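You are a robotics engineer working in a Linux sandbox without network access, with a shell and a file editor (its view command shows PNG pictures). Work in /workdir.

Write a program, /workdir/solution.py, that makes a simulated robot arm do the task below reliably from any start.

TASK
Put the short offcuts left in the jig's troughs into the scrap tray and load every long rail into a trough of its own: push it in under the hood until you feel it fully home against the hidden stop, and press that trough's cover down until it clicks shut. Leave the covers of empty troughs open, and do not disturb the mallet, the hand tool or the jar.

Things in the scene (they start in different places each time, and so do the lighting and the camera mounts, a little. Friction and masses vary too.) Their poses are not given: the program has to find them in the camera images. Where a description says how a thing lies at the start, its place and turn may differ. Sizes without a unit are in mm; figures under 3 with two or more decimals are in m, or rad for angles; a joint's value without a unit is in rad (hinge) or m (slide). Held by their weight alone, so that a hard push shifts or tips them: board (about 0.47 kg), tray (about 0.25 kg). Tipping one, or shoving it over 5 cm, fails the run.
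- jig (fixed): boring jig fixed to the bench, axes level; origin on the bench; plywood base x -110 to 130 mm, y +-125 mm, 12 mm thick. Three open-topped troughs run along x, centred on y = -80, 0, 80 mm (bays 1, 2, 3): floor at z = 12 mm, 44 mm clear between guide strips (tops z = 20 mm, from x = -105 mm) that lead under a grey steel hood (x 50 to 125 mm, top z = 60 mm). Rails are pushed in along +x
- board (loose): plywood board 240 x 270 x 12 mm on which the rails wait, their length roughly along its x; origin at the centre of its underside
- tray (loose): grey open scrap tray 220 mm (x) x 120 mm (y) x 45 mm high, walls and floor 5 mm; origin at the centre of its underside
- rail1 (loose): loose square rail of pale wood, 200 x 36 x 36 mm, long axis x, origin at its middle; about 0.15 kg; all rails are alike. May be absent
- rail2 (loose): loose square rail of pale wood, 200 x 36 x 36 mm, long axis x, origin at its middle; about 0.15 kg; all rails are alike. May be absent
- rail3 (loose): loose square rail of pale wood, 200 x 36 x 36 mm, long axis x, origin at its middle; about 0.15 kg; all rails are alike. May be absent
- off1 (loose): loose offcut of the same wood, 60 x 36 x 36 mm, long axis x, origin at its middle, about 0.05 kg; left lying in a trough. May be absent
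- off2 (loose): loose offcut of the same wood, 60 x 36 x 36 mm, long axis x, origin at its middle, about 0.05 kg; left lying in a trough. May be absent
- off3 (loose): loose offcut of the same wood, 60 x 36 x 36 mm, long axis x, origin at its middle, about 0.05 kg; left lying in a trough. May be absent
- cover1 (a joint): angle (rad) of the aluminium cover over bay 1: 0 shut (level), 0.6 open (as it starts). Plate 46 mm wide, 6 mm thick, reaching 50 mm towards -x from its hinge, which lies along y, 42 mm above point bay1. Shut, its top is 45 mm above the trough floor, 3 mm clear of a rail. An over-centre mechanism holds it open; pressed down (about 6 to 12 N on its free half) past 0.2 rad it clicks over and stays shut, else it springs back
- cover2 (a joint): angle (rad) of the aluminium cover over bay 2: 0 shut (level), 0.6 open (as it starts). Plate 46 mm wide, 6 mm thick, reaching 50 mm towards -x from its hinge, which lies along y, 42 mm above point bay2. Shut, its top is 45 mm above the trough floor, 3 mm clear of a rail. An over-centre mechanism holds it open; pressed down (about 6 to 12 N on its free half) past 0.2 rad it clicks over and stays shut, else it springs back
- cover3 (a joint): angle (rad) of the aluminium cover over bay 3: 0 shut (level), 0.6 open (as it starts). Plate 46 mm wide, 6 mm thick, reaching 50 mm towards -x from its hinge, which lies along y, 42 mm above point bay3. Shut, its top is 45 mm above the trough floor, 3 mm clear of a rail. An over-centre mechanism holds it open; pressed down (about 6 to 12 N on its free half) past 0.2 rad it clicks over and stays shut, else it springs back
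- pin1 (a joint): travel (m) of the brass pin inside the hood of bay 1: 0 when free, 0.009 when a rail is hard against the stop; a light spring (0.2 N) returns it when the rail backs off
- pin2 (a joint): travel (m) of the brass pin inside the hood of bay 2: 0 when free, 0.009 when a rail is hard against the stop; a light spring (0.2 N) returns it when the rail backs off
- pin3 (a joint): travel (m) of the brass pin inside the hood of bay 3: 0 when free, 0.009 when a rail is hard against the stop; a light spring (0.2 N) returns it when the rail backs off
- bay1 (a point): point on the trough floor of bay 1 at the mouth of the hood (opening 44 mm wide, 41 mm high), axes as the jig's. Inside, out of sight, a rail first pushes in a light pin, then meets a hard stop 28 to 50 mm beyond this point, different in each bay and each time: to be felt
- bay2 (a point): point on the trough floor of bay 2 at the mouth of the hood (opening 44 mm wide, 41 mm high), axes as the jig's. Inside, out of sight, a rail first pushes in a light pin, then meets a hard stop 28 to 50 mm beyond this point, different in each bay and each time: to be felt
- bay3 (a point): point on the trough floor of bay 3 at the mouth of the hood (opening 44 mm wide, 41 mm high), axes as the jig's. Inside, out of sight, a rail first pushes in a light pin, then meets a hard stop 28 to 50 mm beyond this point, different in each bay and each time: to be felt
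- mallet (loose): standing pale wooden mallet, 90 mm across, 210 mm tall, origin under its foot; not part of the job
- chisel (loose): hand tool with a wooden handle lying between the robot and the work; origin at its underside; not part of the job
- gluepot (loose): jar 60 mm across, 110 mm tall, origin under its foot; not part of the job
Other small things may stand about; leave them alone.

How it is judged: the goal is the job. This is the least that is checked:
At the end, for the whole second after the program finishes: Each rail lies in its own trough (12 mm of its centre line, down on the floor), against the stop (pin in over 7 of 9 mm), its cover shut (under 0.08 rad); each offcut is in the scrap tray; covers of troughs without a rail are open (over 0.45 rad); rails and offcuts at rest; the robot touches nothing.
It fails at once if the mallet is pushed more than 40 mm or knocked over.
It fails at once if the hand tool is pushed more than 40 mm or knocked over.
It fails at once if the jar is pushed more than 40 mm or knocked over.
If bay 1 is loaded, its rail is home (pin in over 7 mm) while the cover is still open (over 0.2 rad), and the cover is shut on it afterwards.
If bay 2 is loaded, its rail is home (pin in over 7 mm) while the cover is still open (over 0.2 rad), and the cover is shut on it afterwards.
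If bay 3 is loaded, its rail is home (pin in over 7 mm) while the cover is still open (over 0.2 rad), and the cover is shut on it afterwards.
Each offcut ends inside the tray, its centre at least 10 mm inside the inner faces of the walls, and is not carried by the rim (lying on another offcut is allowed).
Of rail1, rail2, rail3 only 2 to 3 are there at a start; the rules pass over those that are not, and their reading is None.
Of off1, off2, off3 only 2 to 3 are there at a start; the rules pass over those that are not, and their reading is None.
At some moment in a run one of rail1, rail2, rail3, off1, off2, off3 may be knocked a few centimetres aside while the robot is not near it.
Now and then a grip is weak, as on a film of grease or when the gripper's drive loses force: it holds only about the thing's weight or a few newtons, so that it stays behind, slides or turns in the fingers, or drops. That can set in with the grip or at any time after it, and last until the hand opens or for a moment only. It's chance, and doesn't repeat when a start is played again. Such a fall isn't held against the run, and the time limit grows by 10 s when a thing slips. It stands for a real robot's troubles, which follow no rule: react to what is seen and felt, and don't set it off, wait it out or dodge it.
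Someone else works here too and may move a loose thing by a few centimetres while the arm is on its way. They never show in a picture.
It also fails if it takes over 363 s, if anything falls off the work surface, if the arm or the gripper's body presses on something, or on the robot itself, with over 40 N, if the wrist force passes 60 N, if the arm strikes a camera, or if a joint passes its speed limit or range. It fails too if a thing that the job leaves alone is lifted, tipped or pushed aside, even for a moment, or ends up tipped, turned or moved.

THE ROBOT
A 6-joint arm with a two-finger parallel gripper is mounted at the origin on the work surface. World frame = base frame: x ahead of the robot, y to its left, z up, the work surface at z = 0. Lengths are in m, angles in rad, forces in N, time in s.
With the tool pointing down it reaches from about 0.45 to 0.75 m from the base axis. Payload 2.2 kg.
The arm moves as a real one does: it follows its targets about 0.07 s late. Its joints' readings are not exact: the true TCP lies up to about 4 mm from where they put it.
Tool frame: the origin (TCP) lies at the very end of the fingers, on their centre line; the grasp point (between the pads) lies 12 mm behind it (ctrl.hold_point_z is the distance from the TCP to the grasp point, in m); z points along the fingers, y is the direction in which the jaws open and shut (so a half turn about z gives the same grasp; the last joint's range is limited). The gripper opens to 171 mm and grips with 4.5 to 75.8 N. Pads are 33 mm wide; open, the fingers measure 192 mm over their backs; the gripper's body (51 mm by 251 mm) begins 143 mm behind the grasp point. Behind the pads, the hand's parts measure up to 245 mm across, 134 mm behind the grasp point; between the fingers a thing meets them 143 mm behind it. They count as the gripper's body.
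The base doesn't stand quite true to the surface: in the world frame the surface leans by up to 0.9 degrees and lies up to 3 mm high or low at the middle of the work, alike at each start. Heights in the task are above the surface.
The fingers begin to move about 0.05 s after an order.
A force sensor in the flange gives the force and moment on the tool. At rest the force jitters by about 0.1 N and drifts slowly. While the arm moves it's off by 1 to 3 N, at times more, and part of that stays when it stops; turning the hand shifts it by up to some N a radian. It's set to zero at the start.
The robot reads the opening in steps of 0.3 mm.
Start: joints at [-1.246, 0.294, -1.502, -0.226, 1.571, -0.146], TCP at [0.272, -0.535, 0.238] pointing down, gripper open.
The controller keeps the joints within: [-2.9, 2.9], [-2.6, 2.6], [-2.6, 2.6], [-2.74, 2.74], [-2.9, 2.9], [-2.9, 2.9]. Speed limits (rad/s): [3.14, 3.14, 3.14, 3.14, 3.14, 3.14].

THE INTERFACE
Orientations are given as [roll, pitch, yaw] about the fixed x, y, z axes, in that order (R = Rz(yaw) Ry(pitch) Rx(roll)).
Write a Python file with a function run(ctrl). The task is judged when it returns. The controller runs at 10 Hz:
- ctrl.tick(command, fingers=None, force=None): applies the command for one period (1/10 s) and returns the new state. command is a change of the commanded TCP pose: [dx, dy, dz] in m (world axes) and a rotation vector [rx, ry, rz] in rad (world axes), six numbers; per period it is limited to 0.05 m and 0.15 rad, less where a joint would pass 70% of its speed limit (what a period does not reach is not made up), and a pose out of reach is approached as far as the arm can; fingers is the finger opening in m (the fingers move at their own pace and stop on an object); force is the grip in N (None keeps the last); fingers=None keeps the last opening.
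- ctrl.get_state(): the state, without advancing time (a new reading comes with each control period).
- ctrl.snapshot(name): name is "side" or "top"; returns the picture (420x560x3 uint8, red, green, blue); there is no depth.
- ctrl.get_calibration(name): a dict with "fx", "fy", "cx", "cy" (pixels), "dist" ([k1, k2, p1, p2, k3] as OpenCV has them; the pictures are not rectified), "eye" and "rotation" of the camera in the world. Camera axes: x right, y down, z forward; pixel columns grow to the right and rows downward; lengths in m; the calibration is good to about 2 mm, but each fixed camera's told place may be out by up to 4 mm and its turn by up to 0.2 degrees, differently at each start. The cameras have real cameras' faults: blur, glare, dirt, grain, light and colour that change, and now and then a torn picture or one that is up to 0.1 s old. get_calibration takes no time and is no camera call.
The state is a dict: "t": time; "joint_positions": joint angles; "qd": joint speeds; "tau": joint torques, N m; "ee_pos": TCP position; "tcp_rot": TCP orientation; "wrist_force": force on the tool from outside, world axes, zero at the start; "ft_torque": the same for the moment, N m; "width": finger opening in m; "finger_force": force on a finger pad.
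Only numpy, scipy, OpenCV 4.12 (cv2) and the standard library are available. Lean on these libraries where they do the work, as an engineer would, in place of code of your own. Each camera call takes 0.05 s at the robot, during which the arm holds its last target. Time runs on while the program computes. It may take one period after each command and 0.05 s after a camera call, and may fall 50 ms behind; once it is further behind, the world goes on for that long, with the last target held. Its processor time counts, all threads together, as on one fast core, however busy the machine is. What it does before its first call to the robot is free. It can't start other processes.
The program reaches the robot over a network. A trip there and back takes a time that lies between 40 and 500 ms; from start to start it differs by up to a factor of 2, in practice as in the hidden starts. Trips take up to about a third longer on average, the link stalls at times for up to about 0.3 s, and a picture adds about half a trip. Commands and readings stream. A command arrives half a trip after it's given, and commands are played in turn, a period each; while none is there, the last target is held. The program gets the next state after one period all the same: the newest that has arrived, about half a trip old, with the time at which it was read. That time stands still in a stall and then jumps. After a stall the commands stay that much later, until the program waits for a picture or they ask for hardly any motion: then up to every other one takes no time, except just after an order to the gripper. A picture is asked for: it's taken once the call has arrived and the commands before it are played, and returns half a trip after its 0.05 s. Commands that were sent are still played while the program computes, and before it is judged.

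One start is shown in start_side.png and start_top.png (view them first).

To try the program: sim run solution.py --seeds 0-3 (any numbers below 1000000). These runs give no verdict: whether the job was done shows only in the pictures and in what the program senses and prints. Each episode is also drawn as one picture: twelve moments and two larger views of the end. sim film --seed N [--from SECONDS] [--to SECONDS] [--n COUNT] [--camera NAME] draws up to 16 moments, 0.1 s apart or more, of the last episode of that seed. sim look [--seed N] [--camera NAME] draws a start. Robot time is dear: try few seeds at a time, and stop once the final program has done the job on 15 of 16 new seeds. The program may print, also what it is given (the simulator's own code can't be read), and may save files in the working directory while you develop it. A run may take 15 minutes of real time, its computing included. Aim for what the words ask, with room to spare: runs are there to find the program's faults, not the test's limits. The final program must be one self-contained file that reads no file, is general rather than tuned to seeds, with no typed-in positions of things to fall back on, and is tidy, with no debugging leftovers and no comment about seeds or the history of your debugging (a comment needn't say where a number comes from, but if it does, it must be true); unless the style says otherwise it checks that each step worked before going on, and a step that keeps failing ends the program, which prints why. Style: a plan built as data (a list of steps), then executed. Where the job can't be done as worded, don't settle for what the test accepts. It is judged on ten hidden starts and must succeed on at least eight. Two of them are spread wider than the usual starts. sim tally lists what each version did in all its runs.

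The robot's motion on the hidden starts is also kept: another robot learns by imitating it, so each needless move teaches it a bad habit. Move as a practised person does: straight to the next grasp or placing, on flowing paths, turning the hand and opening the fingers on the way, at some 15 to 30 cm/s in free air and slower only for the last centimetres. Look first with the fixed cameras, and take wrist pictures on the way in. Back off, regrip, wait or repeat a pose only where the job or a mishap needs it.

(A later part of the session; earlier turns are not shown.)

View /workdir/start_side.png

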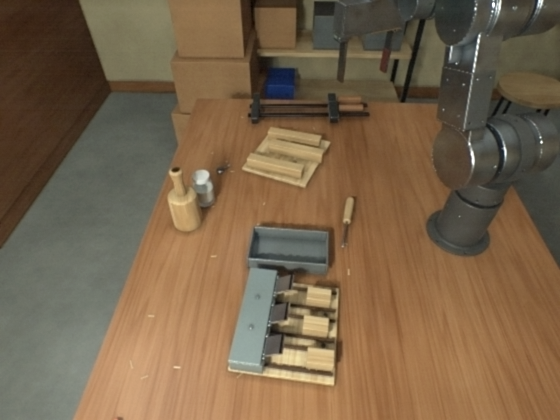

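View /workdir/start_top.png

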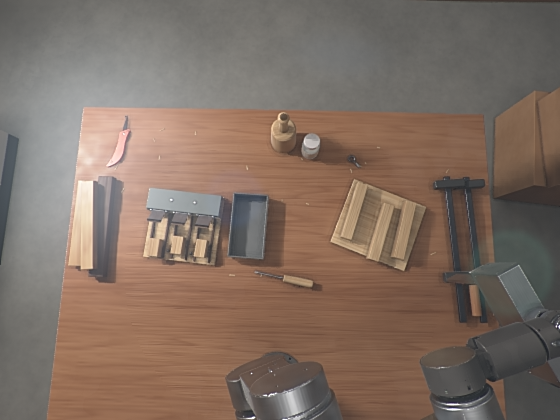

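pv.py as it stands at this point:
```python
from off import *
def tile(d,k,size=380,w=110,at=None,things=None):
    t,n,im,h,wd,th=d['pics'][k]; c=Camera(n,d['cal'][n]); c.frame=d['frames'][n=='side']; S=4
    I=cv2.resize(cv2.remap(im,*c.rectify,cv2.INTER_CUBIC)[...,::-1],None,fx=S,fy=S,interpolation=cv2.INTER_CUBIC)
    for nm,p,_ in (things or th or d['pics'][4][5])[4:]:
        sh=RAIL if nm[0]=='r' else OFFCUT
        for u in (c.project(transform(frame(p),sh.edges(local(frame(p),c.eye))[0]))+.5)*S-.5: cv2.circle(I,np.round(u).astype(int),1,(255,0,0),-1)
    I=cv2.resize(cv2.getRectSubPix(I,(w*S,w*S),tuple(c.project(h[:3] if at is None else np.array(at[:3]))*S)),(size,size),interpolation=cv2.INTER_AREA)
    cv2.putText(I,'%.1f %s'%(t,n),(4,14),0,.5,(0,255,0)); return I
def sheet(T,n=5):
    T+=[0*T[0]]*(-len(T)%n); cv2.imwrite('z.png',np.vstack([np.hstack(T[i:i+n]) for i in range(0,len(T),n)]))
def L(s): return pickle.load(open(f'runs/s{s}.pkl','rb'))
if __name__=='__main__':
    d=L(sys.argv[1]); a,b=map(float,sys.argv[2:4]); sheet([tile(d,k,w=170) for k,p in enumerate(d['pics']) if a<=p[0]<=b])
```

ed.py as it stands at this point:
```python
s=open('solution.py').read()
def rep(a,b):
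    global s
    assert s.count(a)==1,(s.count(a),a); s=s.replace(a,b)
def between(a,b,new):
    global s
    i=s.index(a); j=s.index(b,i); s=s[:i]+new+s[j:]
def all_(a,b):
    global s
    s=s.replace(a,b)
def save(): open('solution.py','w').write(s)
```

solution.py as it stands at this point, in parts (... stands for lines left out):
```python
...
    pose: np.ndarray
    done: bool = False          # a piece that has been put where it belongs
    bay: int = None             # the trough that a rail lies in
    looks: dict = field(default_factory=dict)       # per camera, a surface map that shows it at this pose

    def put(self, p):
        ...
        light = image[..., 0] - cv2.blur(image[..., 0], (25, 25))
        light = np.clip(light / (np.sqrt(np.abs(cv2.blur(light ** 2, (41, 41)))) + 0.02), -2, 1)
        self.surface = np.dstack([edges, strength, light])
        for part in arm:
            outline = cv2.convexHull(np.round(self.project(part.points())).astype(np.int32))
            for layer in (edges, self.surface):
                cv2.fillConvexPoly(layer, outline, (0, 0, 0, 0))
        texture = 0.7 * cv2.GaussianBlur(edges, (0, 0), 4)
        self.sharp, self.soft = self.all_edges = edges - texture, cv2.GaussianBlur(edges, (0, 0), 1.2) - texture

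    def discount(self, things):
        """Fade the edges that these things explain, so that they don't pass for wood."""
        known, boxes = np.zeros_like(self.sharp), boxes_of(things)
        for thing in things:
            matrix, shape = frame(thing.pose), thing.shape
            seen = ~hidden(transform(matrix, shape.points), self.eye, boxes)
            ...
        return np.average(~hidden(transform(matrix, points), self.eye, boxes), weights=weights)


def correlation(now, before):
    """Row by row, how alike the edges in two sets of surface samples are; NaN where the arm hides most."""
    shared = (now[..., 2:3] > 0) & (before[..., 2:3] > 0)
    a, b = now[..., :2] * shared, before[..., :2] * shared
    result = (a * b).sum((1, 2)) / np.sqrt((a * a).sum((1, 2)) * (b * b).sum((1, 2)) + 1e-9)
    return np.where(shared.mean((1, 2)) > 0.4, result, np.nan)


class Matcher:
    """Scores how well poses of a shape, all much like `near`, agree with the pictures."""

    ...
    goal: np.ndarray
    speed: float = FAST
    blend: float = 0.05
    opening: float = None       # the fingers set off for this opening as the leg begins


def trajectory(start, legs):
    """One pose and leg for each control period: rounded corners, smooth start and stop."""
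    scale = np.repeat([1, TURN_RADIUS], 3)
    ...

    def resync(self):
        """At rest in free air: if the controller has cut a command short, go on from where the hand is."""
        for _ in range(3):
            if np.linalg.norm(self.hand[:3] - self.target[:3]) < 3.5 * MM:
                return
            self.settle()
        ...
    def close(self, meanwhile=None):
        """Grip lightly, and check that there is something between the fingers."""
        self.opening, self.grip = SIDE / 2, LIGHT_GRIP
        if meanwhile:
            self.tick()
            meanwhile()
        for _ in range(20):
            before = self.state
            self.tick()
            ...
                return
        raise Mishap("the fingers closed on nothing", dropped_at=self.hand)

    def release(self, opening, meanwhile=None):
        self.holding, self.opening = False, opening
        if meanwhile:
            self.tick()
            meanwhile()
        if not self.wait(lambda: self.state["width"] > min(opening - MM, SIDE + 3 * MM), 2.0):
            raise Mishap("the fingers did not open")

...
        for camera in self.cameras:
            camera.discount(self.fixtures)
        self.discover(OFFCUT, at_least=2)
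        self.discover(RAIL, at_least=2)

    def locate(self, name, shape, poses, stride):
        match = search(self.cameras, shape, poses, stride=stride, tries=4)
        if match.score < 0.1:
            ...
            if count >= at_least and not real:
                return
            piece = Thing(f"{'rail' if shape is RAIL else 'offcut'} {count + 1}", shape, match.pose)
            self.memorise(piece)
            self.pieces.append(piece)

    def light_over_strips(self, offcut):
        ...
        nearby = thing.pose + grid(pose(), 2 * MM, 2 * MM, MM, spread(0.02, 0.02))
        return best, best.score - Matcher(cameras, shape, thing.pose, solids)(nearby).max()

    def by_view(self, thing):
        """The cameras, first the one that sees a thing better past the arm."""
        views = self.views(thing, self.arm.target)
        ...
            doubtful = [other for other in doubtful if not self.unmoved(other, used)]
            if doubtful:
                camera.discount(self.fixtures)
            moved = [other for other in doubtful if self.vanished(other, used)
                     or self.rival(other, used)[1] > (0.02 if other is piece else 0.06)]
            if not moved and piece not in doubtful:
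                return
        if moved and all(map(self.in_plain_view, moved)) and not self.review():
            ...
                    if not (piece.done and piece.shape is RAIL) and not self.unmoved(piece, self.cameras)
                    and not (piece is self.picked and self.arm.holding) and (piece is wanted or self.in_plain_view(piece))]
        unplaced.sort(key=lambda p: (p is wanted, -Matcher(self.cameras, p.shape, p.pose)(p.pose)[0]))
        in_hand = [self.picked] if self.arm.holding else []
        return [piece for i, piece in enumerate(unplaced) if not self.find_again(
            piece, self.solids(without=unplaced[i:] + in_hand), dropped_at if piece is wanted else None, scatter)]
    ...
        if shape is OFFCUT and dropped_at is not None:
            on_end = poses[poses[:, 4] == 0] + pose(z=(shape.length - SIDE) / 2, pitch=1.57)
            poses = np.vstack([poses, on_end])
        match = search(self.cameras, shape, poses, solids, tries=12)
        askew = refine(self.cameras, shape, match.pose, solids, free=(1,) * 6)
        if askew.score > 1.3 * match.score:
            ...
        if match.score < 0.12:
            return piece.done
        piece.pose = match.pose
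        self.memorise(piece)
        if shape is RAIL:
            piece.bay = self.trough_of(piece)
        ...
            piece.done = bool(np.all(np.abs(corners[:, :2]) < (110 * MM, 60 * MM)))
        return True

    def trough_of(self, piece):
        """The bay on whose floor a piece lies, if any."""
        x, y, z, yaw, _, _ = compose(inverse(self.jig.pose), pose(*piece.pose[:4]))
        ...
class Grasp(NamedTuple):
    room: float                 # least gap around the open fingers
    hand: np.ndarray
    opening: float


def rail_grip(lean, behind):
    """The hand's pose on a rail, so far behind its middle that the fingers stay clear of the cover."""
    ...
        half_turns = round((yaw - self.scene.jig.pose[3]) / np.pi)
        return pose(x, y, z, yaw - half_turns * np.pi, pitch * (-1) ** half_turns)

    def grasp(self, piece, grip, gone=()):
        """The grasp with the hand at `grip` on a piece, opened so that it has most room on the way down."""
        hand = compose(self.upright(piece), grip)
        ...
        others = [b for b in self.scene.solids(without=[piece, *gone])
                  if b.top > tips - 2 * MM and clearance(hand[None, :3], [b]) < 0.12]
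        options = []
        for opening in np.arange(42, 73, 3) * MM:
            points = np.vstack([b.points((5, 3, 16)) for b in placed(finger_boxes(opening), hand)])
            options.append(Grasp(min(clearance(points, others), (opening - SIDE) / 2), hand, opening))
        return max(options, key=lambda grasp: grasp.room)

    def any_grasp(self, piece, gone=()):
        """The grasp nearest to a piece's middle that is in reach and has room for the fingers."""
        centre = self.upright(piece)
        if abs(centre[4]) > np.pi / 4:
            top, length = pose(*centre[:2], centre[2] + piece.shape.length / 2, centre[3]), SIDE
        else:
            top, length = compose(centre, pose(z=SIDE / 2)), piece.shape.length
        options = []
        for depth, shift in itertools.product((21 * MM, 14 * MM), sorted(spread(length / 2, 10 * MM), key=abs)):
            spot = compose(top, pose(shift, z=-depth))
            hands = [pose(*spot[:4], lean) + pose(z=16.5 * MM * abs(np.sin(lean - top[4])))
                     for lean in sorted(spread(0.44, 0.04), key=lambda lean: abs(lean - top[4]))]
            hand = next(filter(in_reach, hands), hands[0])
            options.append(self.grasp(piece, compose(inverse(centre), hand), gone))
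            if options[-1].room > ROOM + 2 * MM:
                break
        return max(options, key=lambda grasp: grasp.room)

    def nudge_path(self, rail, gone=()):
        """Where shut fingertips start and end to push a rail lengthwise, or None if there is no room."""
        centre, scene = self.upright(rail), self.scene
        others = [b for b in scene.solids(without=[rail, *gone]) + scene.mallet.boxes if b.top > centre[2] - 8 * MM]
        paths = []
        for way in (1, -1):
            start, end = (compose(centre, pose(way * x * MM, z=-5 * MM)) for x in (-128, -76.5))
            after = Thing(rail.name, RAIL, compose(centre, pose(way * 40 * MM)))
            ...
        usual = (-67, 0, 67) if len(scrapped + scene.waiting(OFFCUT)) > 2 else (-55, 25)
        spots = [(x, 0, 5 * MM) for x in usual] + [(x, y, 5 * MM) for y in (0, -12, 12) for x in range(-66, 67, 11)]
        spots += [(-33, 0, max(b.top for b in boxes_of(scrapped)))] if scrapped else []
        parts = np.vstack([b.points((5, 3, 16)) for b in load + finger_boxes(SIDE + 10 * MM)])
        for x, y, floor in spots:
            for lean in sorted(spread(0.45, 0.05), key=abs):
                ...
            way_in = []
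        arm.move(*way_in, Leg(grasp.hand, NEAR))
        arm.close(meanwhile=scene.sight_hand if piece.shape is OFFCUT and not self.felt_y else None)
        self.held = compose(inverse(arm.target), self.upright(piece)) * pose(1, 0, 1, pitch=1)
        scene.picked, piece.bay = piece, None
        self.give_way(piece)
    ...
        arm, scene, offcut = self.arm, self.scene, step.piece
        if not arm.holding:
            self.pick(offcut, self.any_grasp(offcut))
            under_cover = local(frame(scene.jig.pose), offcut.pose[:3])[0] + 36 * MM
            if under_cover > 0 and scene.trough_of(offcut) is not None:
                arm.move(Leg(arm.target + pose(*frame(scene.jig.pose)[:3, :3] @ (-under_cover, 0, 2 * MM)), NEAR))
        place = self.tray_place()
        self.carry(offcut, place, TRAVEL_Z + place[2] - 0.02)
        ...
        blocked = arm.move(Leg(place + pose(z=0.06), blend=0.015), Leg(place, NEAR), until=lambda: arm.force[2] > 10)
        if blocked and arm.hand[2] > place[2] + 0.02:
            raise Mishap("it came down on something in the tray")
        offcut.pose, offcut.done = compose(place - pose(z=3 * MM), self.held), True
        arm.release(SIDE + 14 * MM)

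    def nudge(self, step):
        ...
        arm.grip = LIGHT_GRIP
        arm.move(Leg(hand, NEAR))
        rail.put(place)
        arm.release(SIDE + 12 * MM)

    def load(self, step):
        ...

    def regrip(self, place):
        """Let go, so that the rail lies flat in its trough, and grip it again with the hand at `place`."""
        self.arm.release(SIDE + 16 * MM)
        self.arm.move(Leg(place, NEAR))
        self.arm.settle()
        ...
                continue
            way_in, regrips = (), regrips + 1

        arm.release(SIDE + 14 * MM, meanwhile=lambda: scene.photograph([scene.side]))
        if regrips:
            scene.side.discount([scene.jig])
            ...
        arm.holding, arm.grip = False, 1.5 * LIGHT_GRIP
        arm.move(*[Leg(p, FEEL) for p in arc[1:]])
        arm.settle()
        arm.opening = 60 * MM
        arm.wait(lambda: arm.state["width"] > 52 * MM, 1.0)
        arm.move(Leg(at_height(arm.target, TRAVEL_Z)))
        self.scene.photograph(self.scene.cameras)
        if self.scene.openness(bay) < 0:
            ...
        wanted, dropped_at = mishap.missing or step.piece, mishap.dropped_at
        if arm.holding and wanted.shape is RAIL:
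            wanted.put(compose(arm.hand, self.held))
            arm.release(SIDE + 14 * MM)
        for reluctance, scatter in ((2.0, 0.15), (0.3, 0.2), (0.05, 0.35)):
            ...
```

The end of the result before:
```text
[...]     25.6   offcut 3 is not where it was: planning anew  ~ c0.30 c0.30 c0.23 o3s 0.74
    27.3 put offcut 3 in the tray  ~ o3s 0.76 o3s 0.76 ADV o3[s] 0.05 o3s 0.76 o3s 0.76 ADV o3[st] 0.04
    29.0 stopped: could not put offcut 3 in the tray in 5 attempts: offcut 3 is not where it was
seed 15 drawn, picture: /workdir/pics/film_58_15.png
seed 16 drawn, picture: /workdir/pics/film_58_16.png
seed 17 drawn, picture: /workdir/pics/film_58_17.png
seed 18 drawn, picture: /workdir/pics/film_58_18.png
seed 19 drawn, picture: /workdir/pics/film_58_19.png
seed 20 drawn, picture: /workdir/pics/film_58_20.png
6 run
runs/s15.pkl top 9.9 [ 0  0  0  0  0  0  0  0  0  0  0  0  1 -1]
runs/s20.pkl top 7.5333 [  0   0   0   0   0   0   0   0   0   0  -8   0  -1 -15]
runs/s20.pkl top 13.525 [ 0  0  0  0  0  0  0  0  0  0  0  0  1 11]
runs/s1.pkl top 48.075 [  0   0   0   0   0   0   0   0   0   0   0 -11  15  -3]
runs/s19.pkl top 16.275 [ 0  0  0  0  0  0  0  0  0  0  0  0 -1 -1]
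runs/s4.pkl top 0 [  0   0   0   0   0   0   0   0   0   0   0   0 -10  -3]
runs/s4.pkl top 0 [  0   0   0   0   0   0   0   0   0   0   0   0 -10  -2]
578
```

```bash
cd /workdir; mkdir -p drops; for s in 15 16 17 18 19 20; do cp runs/s$s.pkl drops/; done; python3 - <<'E'
from pv import *
T=[]
for s,a,b,i in((15,0,0,2),(15,16,16.2,2),(16,8.6,8.8,0),(18,8.1,8.3,0),(19,8.3,8.5,0),(20,13.4,13.6,0),(20,15.5,15.7,0),(17,0,0,2),(17,64,64.2,2),(17,75.9,76.1,2)):
    d=L(s); T+=[tile(d,k,at=d['pics'][4][5][i][1]-pose(.08*(i==0)),w=150) for k,p in enumerate(d['pics']) if a<=p[0]<=b][:2]
sheet(T)
E
```

View /workdir/z.png

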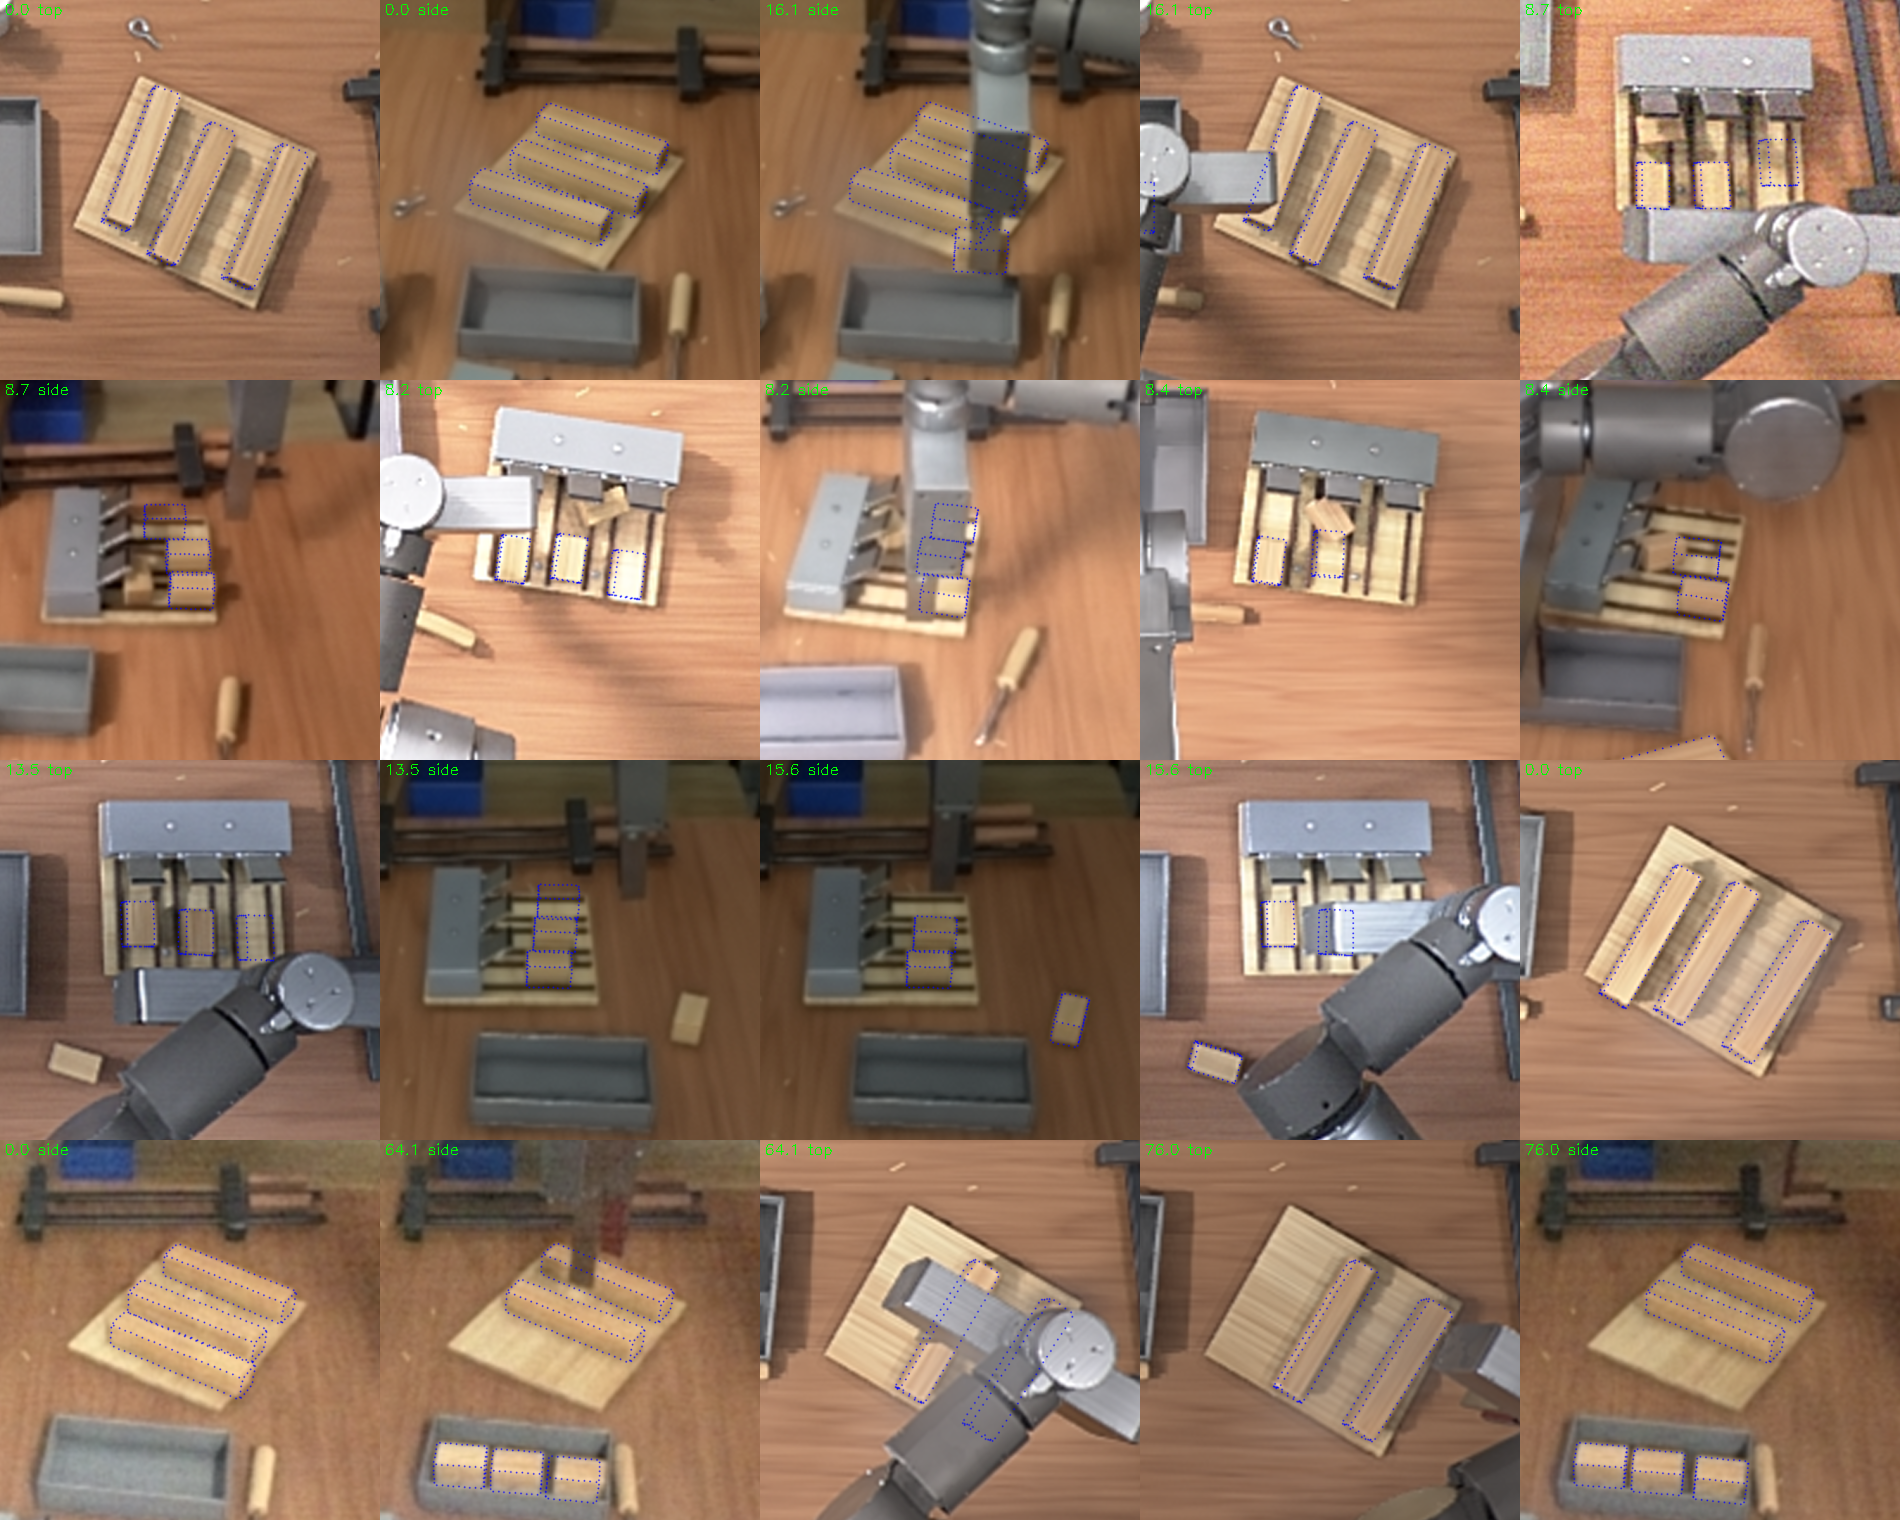

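```bash
cd /workdir; python3 - <<'E'
from ed import *
between('def correlation','class Matcher','''def correlation(now, before):
    """Row by row, how alike the edges in two sets of surface samples are; NaN where there is too little to go by."""
    shared = (now[..., 2:3] > 0) & (before[..., 2:3] > 0)
    a, b = now[..., :2] * shared, before[..., :2] * shared
    aa, ab, bb = ((p * q).sum((1, 2)) / (shared.sum((1, 2)) + 1e-9) + 0.01 for p, q in ((a, a), (a, b), (b, b)))
    return np.where((shared.mean((1, 2)) > 0.4) & (np.maximum(aa, bb) > 0.05), ab / np.sqrt(aa * bb), np.nan)


''')
rep('''    def discount(self, things):
        """Fade the edges that these things explain, so that they don't pass for wood."""
        known, boxes = np.zeros_like(self.sharp), boxes_of(things)
''','''    def blank(self, layer, boxes):
        for solid in boxes:
            cv2.fillConvexPoly(layer, cv2.convexHull(np.round(self.project(solid.points())).astype(np.int32)), (0, 0, 0, 0))

    def discount(self, things, earlier=None):
        """Fade the edges of these things, and those of an earlier surface map, so that they don't pass for wood."""
        known, boxes = np.zeros_like(self.sharp), boxes_of(things)
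        if earlier is not None:
            known += earlier[..., :2] / np.maximum(earlier[..., 2:3], 0.25)
''')
between('''        for part in arm:
''','        texture =','''        self.blank(edges, arm)
        self.blank(self.surface, arm)
''')
rep('''        self.discover(RAIL, at_least=2)
''','''        self.discover(RAIL, at_least=2)
        self.first_look = {camera: camera.surface for camera in self.cameras}
''')
between('''            moved = [other for other in doubtful if self.vanished''','''            if not moved and piece not''','''            moved = [other for other in doubtful if self.seems_moved(other, used, wary=other is piece)]
''')
rep('''    def by_view''','''    def seems_moved(self, piece, cameras, wary):
        """Weigh the evidence; it takes more against a piece that has been suspected in vain before."""
        lead = self.rival(piece, cameras)[1]
        if piece.vindicated:
            return lead > 0.06 and self.vanished(piece, cameras)
        wary = wary and not any(self.likeness(piece, camera) > 0.6 for camera in cameras)
        return lead > (0.02 if wary else 0.06) or self.vanished(piece, cameras)

    def by_view''')
rep("    looks: dict =","    vindicated: bool = False    # last time it was searched for, it had not moved\n    looks: dict =")
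rep('''        in_hand = [self.picked]''','''        if wanted:
            wanted.vindicated = True
        in_hand = [self.picked]''')
between('''        match = search(self.cameras, shape, poses, solids, tries=12)''','''        self.memorise(piece)
        if shape is RAIL:''','''        match = self.best_match(piece, poses, solids) if dropped_at is None else self.best_fall(piece, poses, solids)
        if match.score < 0.1:
            return piece.done
        piece.pose, piece.vindicated = match.pose, apart(shape, match.pose, piece.pose) < 5 * MM
''')
rep('''    def trough_of''','''    def best_match(self, piece, poses, solids):
        """Where a piece is that may have been knocked; in doubt, where it was."""
        stayed = refine(self.cameras, piece.shape, piece.pose, solids)
        poses = np.vstack([poses[poses[:, 2] < piece.pose[2] + 12 * MM], piece.pose])
        match = search(self.cameras, piece.shape, poses, solids, tries=8)
        familiar = any(self.likeness(piece, camera) > 0.55 for camera in self.cameras)
        return match if match.score > stayed.score + (0.05 if familiar else 0.0) else stayed

    def best_fall(self, piece, poses, solids):
        """Where a dropped piece is, going by the edges that were not there at the start."""
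        around = [Box(b.frame, b.half + 6 * MM) for b in piece.boxes]
        for camera in self.cameras:
            earlier = self.first_look[camera].copy()
            camera.blank(earlier, around)
            camera.discount(self.fixtures + [other for other in self.pieces if other is not piece], earlier)
        match = search(self.cameras, piece.shape, poses, solids, tries=30)
        askew = refine(self.cameras, piece.shape, match.pose, solids, free=(1,) * 6)
        return askew if askew.score > 1.3 * match.score else match

    def trough_of''')
# grasps across the length
rep('''    opening: float


def rail''','''    opening: float


def rail''')
rep("def grasp(self, piece, grip, gone=()):","def grasp(self, piece, grip, gone=(), width=SIDE):")
rep("for opening in np.arange(42, 73, 3) * MM:","for opening in width + np.arange(6, 37, 3) * MM:")
rep("(opening - SIDE) / 2), hand","(opening - width) / 2), hand")
between('    def any_grasp','    def nudge_path','''    def any_grasp(self, piece, gone=()):
        """The grasp nearest to a piece's middle that is in reach and has room; an offcut may be taken by its ends."""
        centre, length = self.upright(piece), piece.shape.length
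        top = compose(centre, pose(z=SIDE / 2))
        if abs(centre[4]) > np.pi / 4:
            top, length = pose(*centre[:2], centre[2] + length / 2, centre[3]), SIDE
        ways = [(top, length, SIDE)]
        if piece.shape is OFFCUT:
            turn = top[3] - self.scene.jig.pose[3]
            crosswise = (pose(*top[:3], top[3] - np.copysign(np.pi / 2, turn)), SIDE, length)
            ways.insert(int(abs(turn) < 1.0), crosswise)
        options = []
        for depth, (top, span, width) in itertools.product((21 * MM, 14 * MM), ways):
            for shift in sorted(spread(span / 2, 9 * MM), key=abs):
                spot = compose(top, pose(shift, z=-depth))
                hands = [pose(*spot[:4], lean) + pose(z=12 * MM * abs(np.sin(lean - top[4])))
                         for lean in sorted(spread(0.6, 0.04), key=lambda lean: abs(lean - top[4]))]
                hand = next(filter(in_reach, hands), hands[0])
                options.append(self.grasp(piece, compose(inverse(centre), hand), gone, width))
                if options[-1].room > ROOM + 2 * MM:
                    return options[-1]
        return max(options, key=lambda grasp: grasp.room)

''')
rep("* pose(1, 0, 1, pitch=1)","* (1, 0, 1, 1, 1, 1)")
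rep("finger_boxes(SIDE + 10 * MM)","finger_boxes(self.arm.state[\"width\"] + 10 * MM)")
rep('''self.held), True
        arm.release(SIDE + 14 * MM)''','''self.held), True
        arm.release()''')
between('    def release','''        if meanwhile:
            self.tick()
            meanwhile()
        if not self.wait''','''    def release(self, meanwhile=None):
        """Open the fingers a little, and wait until they have let go."""
        width = self.state["width"]
        self.holding, self.opening = False, width + 13 * MM
''')
rep('> min(opening - MM, SIDE + 3 * MM), 2.0)','> width + 3 * MM, 2.0)')
all_("release(SIDE + 14 * MM, ","release(");all_("release(SIDE + 14 * MM)","release()");all_("release(SIDE + 12 * MM)","release()");all_("release(SIDE + 16 * MM)","release()")
rep('''        arm.opening = 60 * MM
        arm.wait(lambda: arm.state["width"] > 52 * MM, 1.0)
''','''        arm.release()
''')
between('''            under_cover =''','''                arm.move(Leg(arm.target + pose(*frame''','''            x, y, _ = local(frame(scene.jig.pose), offcut.boxes[0].points()).T
            under_cover = x.max() + 6 * MM
            if 0 < under_cover < 0.07 and np.abs(y).min() < 0.105:
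''')
rep('''        for _ in range(3):
            if np.linalg.norm(self.hand''','''        for _ in range(3):
            if np.linalg.norm(self.hand''')
save()
E
cat > rp.py <<'E'
from pv import *
class R:
    def __init__(s,d): s.d=d; s.q=[p[2] for p in d['pics'][:4]]; s.w=.171
    def get_calibration(s,n): return s.d['cal'][n]
    def get_state(s): return dict(width=s.w,t=0)
    def snapshot(s,n): return s.q.pop(0)
if __name__=='__main__':
  T=[]
  for s,t,nm in((15,9.9,'offcut 2'),(16,8.7,'offcut 1'),(17,8.9,'offcut 2'),(18,8.2,'offcut 1'),(19,8.4,'offcut 2'),(20,13.5,'offcut 1')):
    d=pickle.load(open(f'drops/s{s}.pkl','rb')); c=R(d); j=Job(c); sc=j.scene
    K=[k for k,p in enumerate(d['pics']) if abs(p[0]-t)<.06][:2]; P=[d['pics'][k] for k in K]; c.q=[p[2] for p in P]; j.arm.target=P[0][3]; c.w=P[0][4]
    i=[k for k,m in d['msgs'] if 'slipped' in m and d['log'][k-1][0]['t']<t][-1]; at=pose(*d['log'][i-1][0]['ee_pos'])
    sc.photograph(sc.cameras); w=[p for p in sc.pieces if p.name==nm][0]; t0=time.time(); miss=sc.review(w,at,.15); t0=time.time()-t0; g=j.any_grasp(w)
    print(s,[m.name for m in miss],w.pose,Matcher(sc.cameras,w.shape,w.pose,sc.solids([w]))(w.pose),'%.1fs'%t0,'room %.0f'%(g.room*1e3),g.hand,g.opening)
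    T+=[tile(d,k,at=w.pose,w=80,things=[0]*4+[(p.name,p.pose,0) for p in sc.pieces]) for k in K]
  sheet(T,4)
E
python3 rp.py; cat > t12.py <<'E'
from rp import *; import glob
from multiprocessing import Pool
def one(f):
    d=pickle.load(open(f,'rb')); c=R(d); j=Job(c); sc=j.scene; out=[]; rng=np.random.default_rng(0)
    first={a:b for a,b,_ in d['pics'][4][5]}
    for t,n,im,h,w,th in d['pics'][4:]:
        if abs(h[2]-.13)>.002 or w<.045: continue
        c.q=[im]; c.w=w; j.arm.target=h; cam=sc.cameras[n=='side']; sc.photograph([cam]); cur={a:(b,e) for a,b,e in th}
        for p in sc.pieces:
            if p.name not in cur or cur[p.name][1] or np.linalg.norm(cur[p.name][0][:2]-first[p.name][:2])>.008 or np.linalg.norm(p.pose[:2]-h[:2])>.15: continue
            o=p.pose; r=[sc.likeness(p,cam)]
            for dx,dy in((.025,0),(-.04,0),(0,.015),(0,-.036)): # shift the present picture
                sh=cam.project(compose(o,pose(dx,dy))[:3])-cam.project(o[:3]); S=cam.surface; cam.surface=cv2.warpAffine(S,np.float32([[1,0,sh[0]],[0,1,sh[1]]]),(560,420)); r.append(sc.likeness(p,cam)); cam.surface=S
            out.append((f,round(t),n,p.name,r))
    return out
O=sum(Pool(4).map(one,glob.glob('runs/s*.pkl')),[]); A=np.array([o[4] for o in O])
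print(len(A),'nan',np.isnan(A).mean(0),'>.78',(A>.78).mean(0),'>.7',(A>.7).mean(0),'>.6',(A>.6).mean(0),'<.4',(A<.4).mean(0))
print([(o[0][5:-4],*o[1:4],round(float(o[4][0]),2)) for o in O if o[4][0]<.55])
E
python3 t12.py
```

View /workdir/z.png

```text
15 [] [0.46 0.17 0.04 0.51 0.   0.  ] [0.36] 0.5s room 18 [0.46 0.17 0.03 0.51 0.   0.  ] 0.07200000000000001
16 [] [ 0.37 -0.45  0.03 -0.18  0.    0.  ] [0.13] 0.6s room 11 [ 0.37 -0.45  0.03 -0.18  0.    0.  ] 0.060000000000000005
17 [] [ 0.48  0.13  0.03 -0.24  0.    0.  ] [0.28] 0.6s room 15 [ 0.48  0.13  0.03 -0.24  0.    0.  ] 0.066
18 [] [ 0.32 -0.05  0.03  1.23  1.57  0.  ] [0.19] 0.6s room 18 [ 0.32 -0.05  0.04 -0.34  0.2  -0.  ] 0.07200000000000001
19 [] [ 0.45 -0.23  0.03 -0.17  0.    0.  ] [0.21] 0.5s room 18 [ 0.45 -0.23  0.03 -0.13  0.    0.  ] 0.07200000000000001
20 [] [ 0.23 -0.21  0.02  1.27  0.    0.  ] [0.49] 0.5s room 18 [ 0.23 -0.21  0.02 -0.3   0.32  0.  ] 0.096
233 nan [0.09 0.07 0.06 0.09 0.06] >.78 [0.79 0.   0.   0.   0.  ] >.7 [0.83 0.   0.   0.01 0.  ] >.6 [0.83 0.   0.02 0.03 0.  ] <.4 [0.05 0.88 0.85 0.73 0.91]
[('s6', 33, 'side', 'rail 1', -0.47), ('s6', 33, 'side', 'rail 3', 0.36), ('s6', 35, 'top', 'rail 1', 0.02), ('s6', 35, 'top', 'rail 3', 0.34), ('s6', 35, 'side', 'rail 1', -0.5), ('s6', 35, 'side', 'rail 3', 0.35), ('s6', 37, 'side', 'rail 3', 0.33), ('s6', 52, 'side', 'rail 3', 0.29), ('s6', 57, 'side', 'rail 3', 0.46), ('s6', 57, 'top', 'rail 3', 0.4), ('s6', 60, 'side', 'rail 3', 0.43), ('s6', 75, 'side', 'rail 3', 0.52), ('s7', 43, 'side', 'rail 3', -0.02), ('s7', 45, 'top', 'rail 3', -0.14), ('s7', 45, 'side', 'rail 3', -0.2), ('s17', 50, 'side', 'rail 3', 0.5), ('s0', 29, 'side', 'rail 3', 0.46)]
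```

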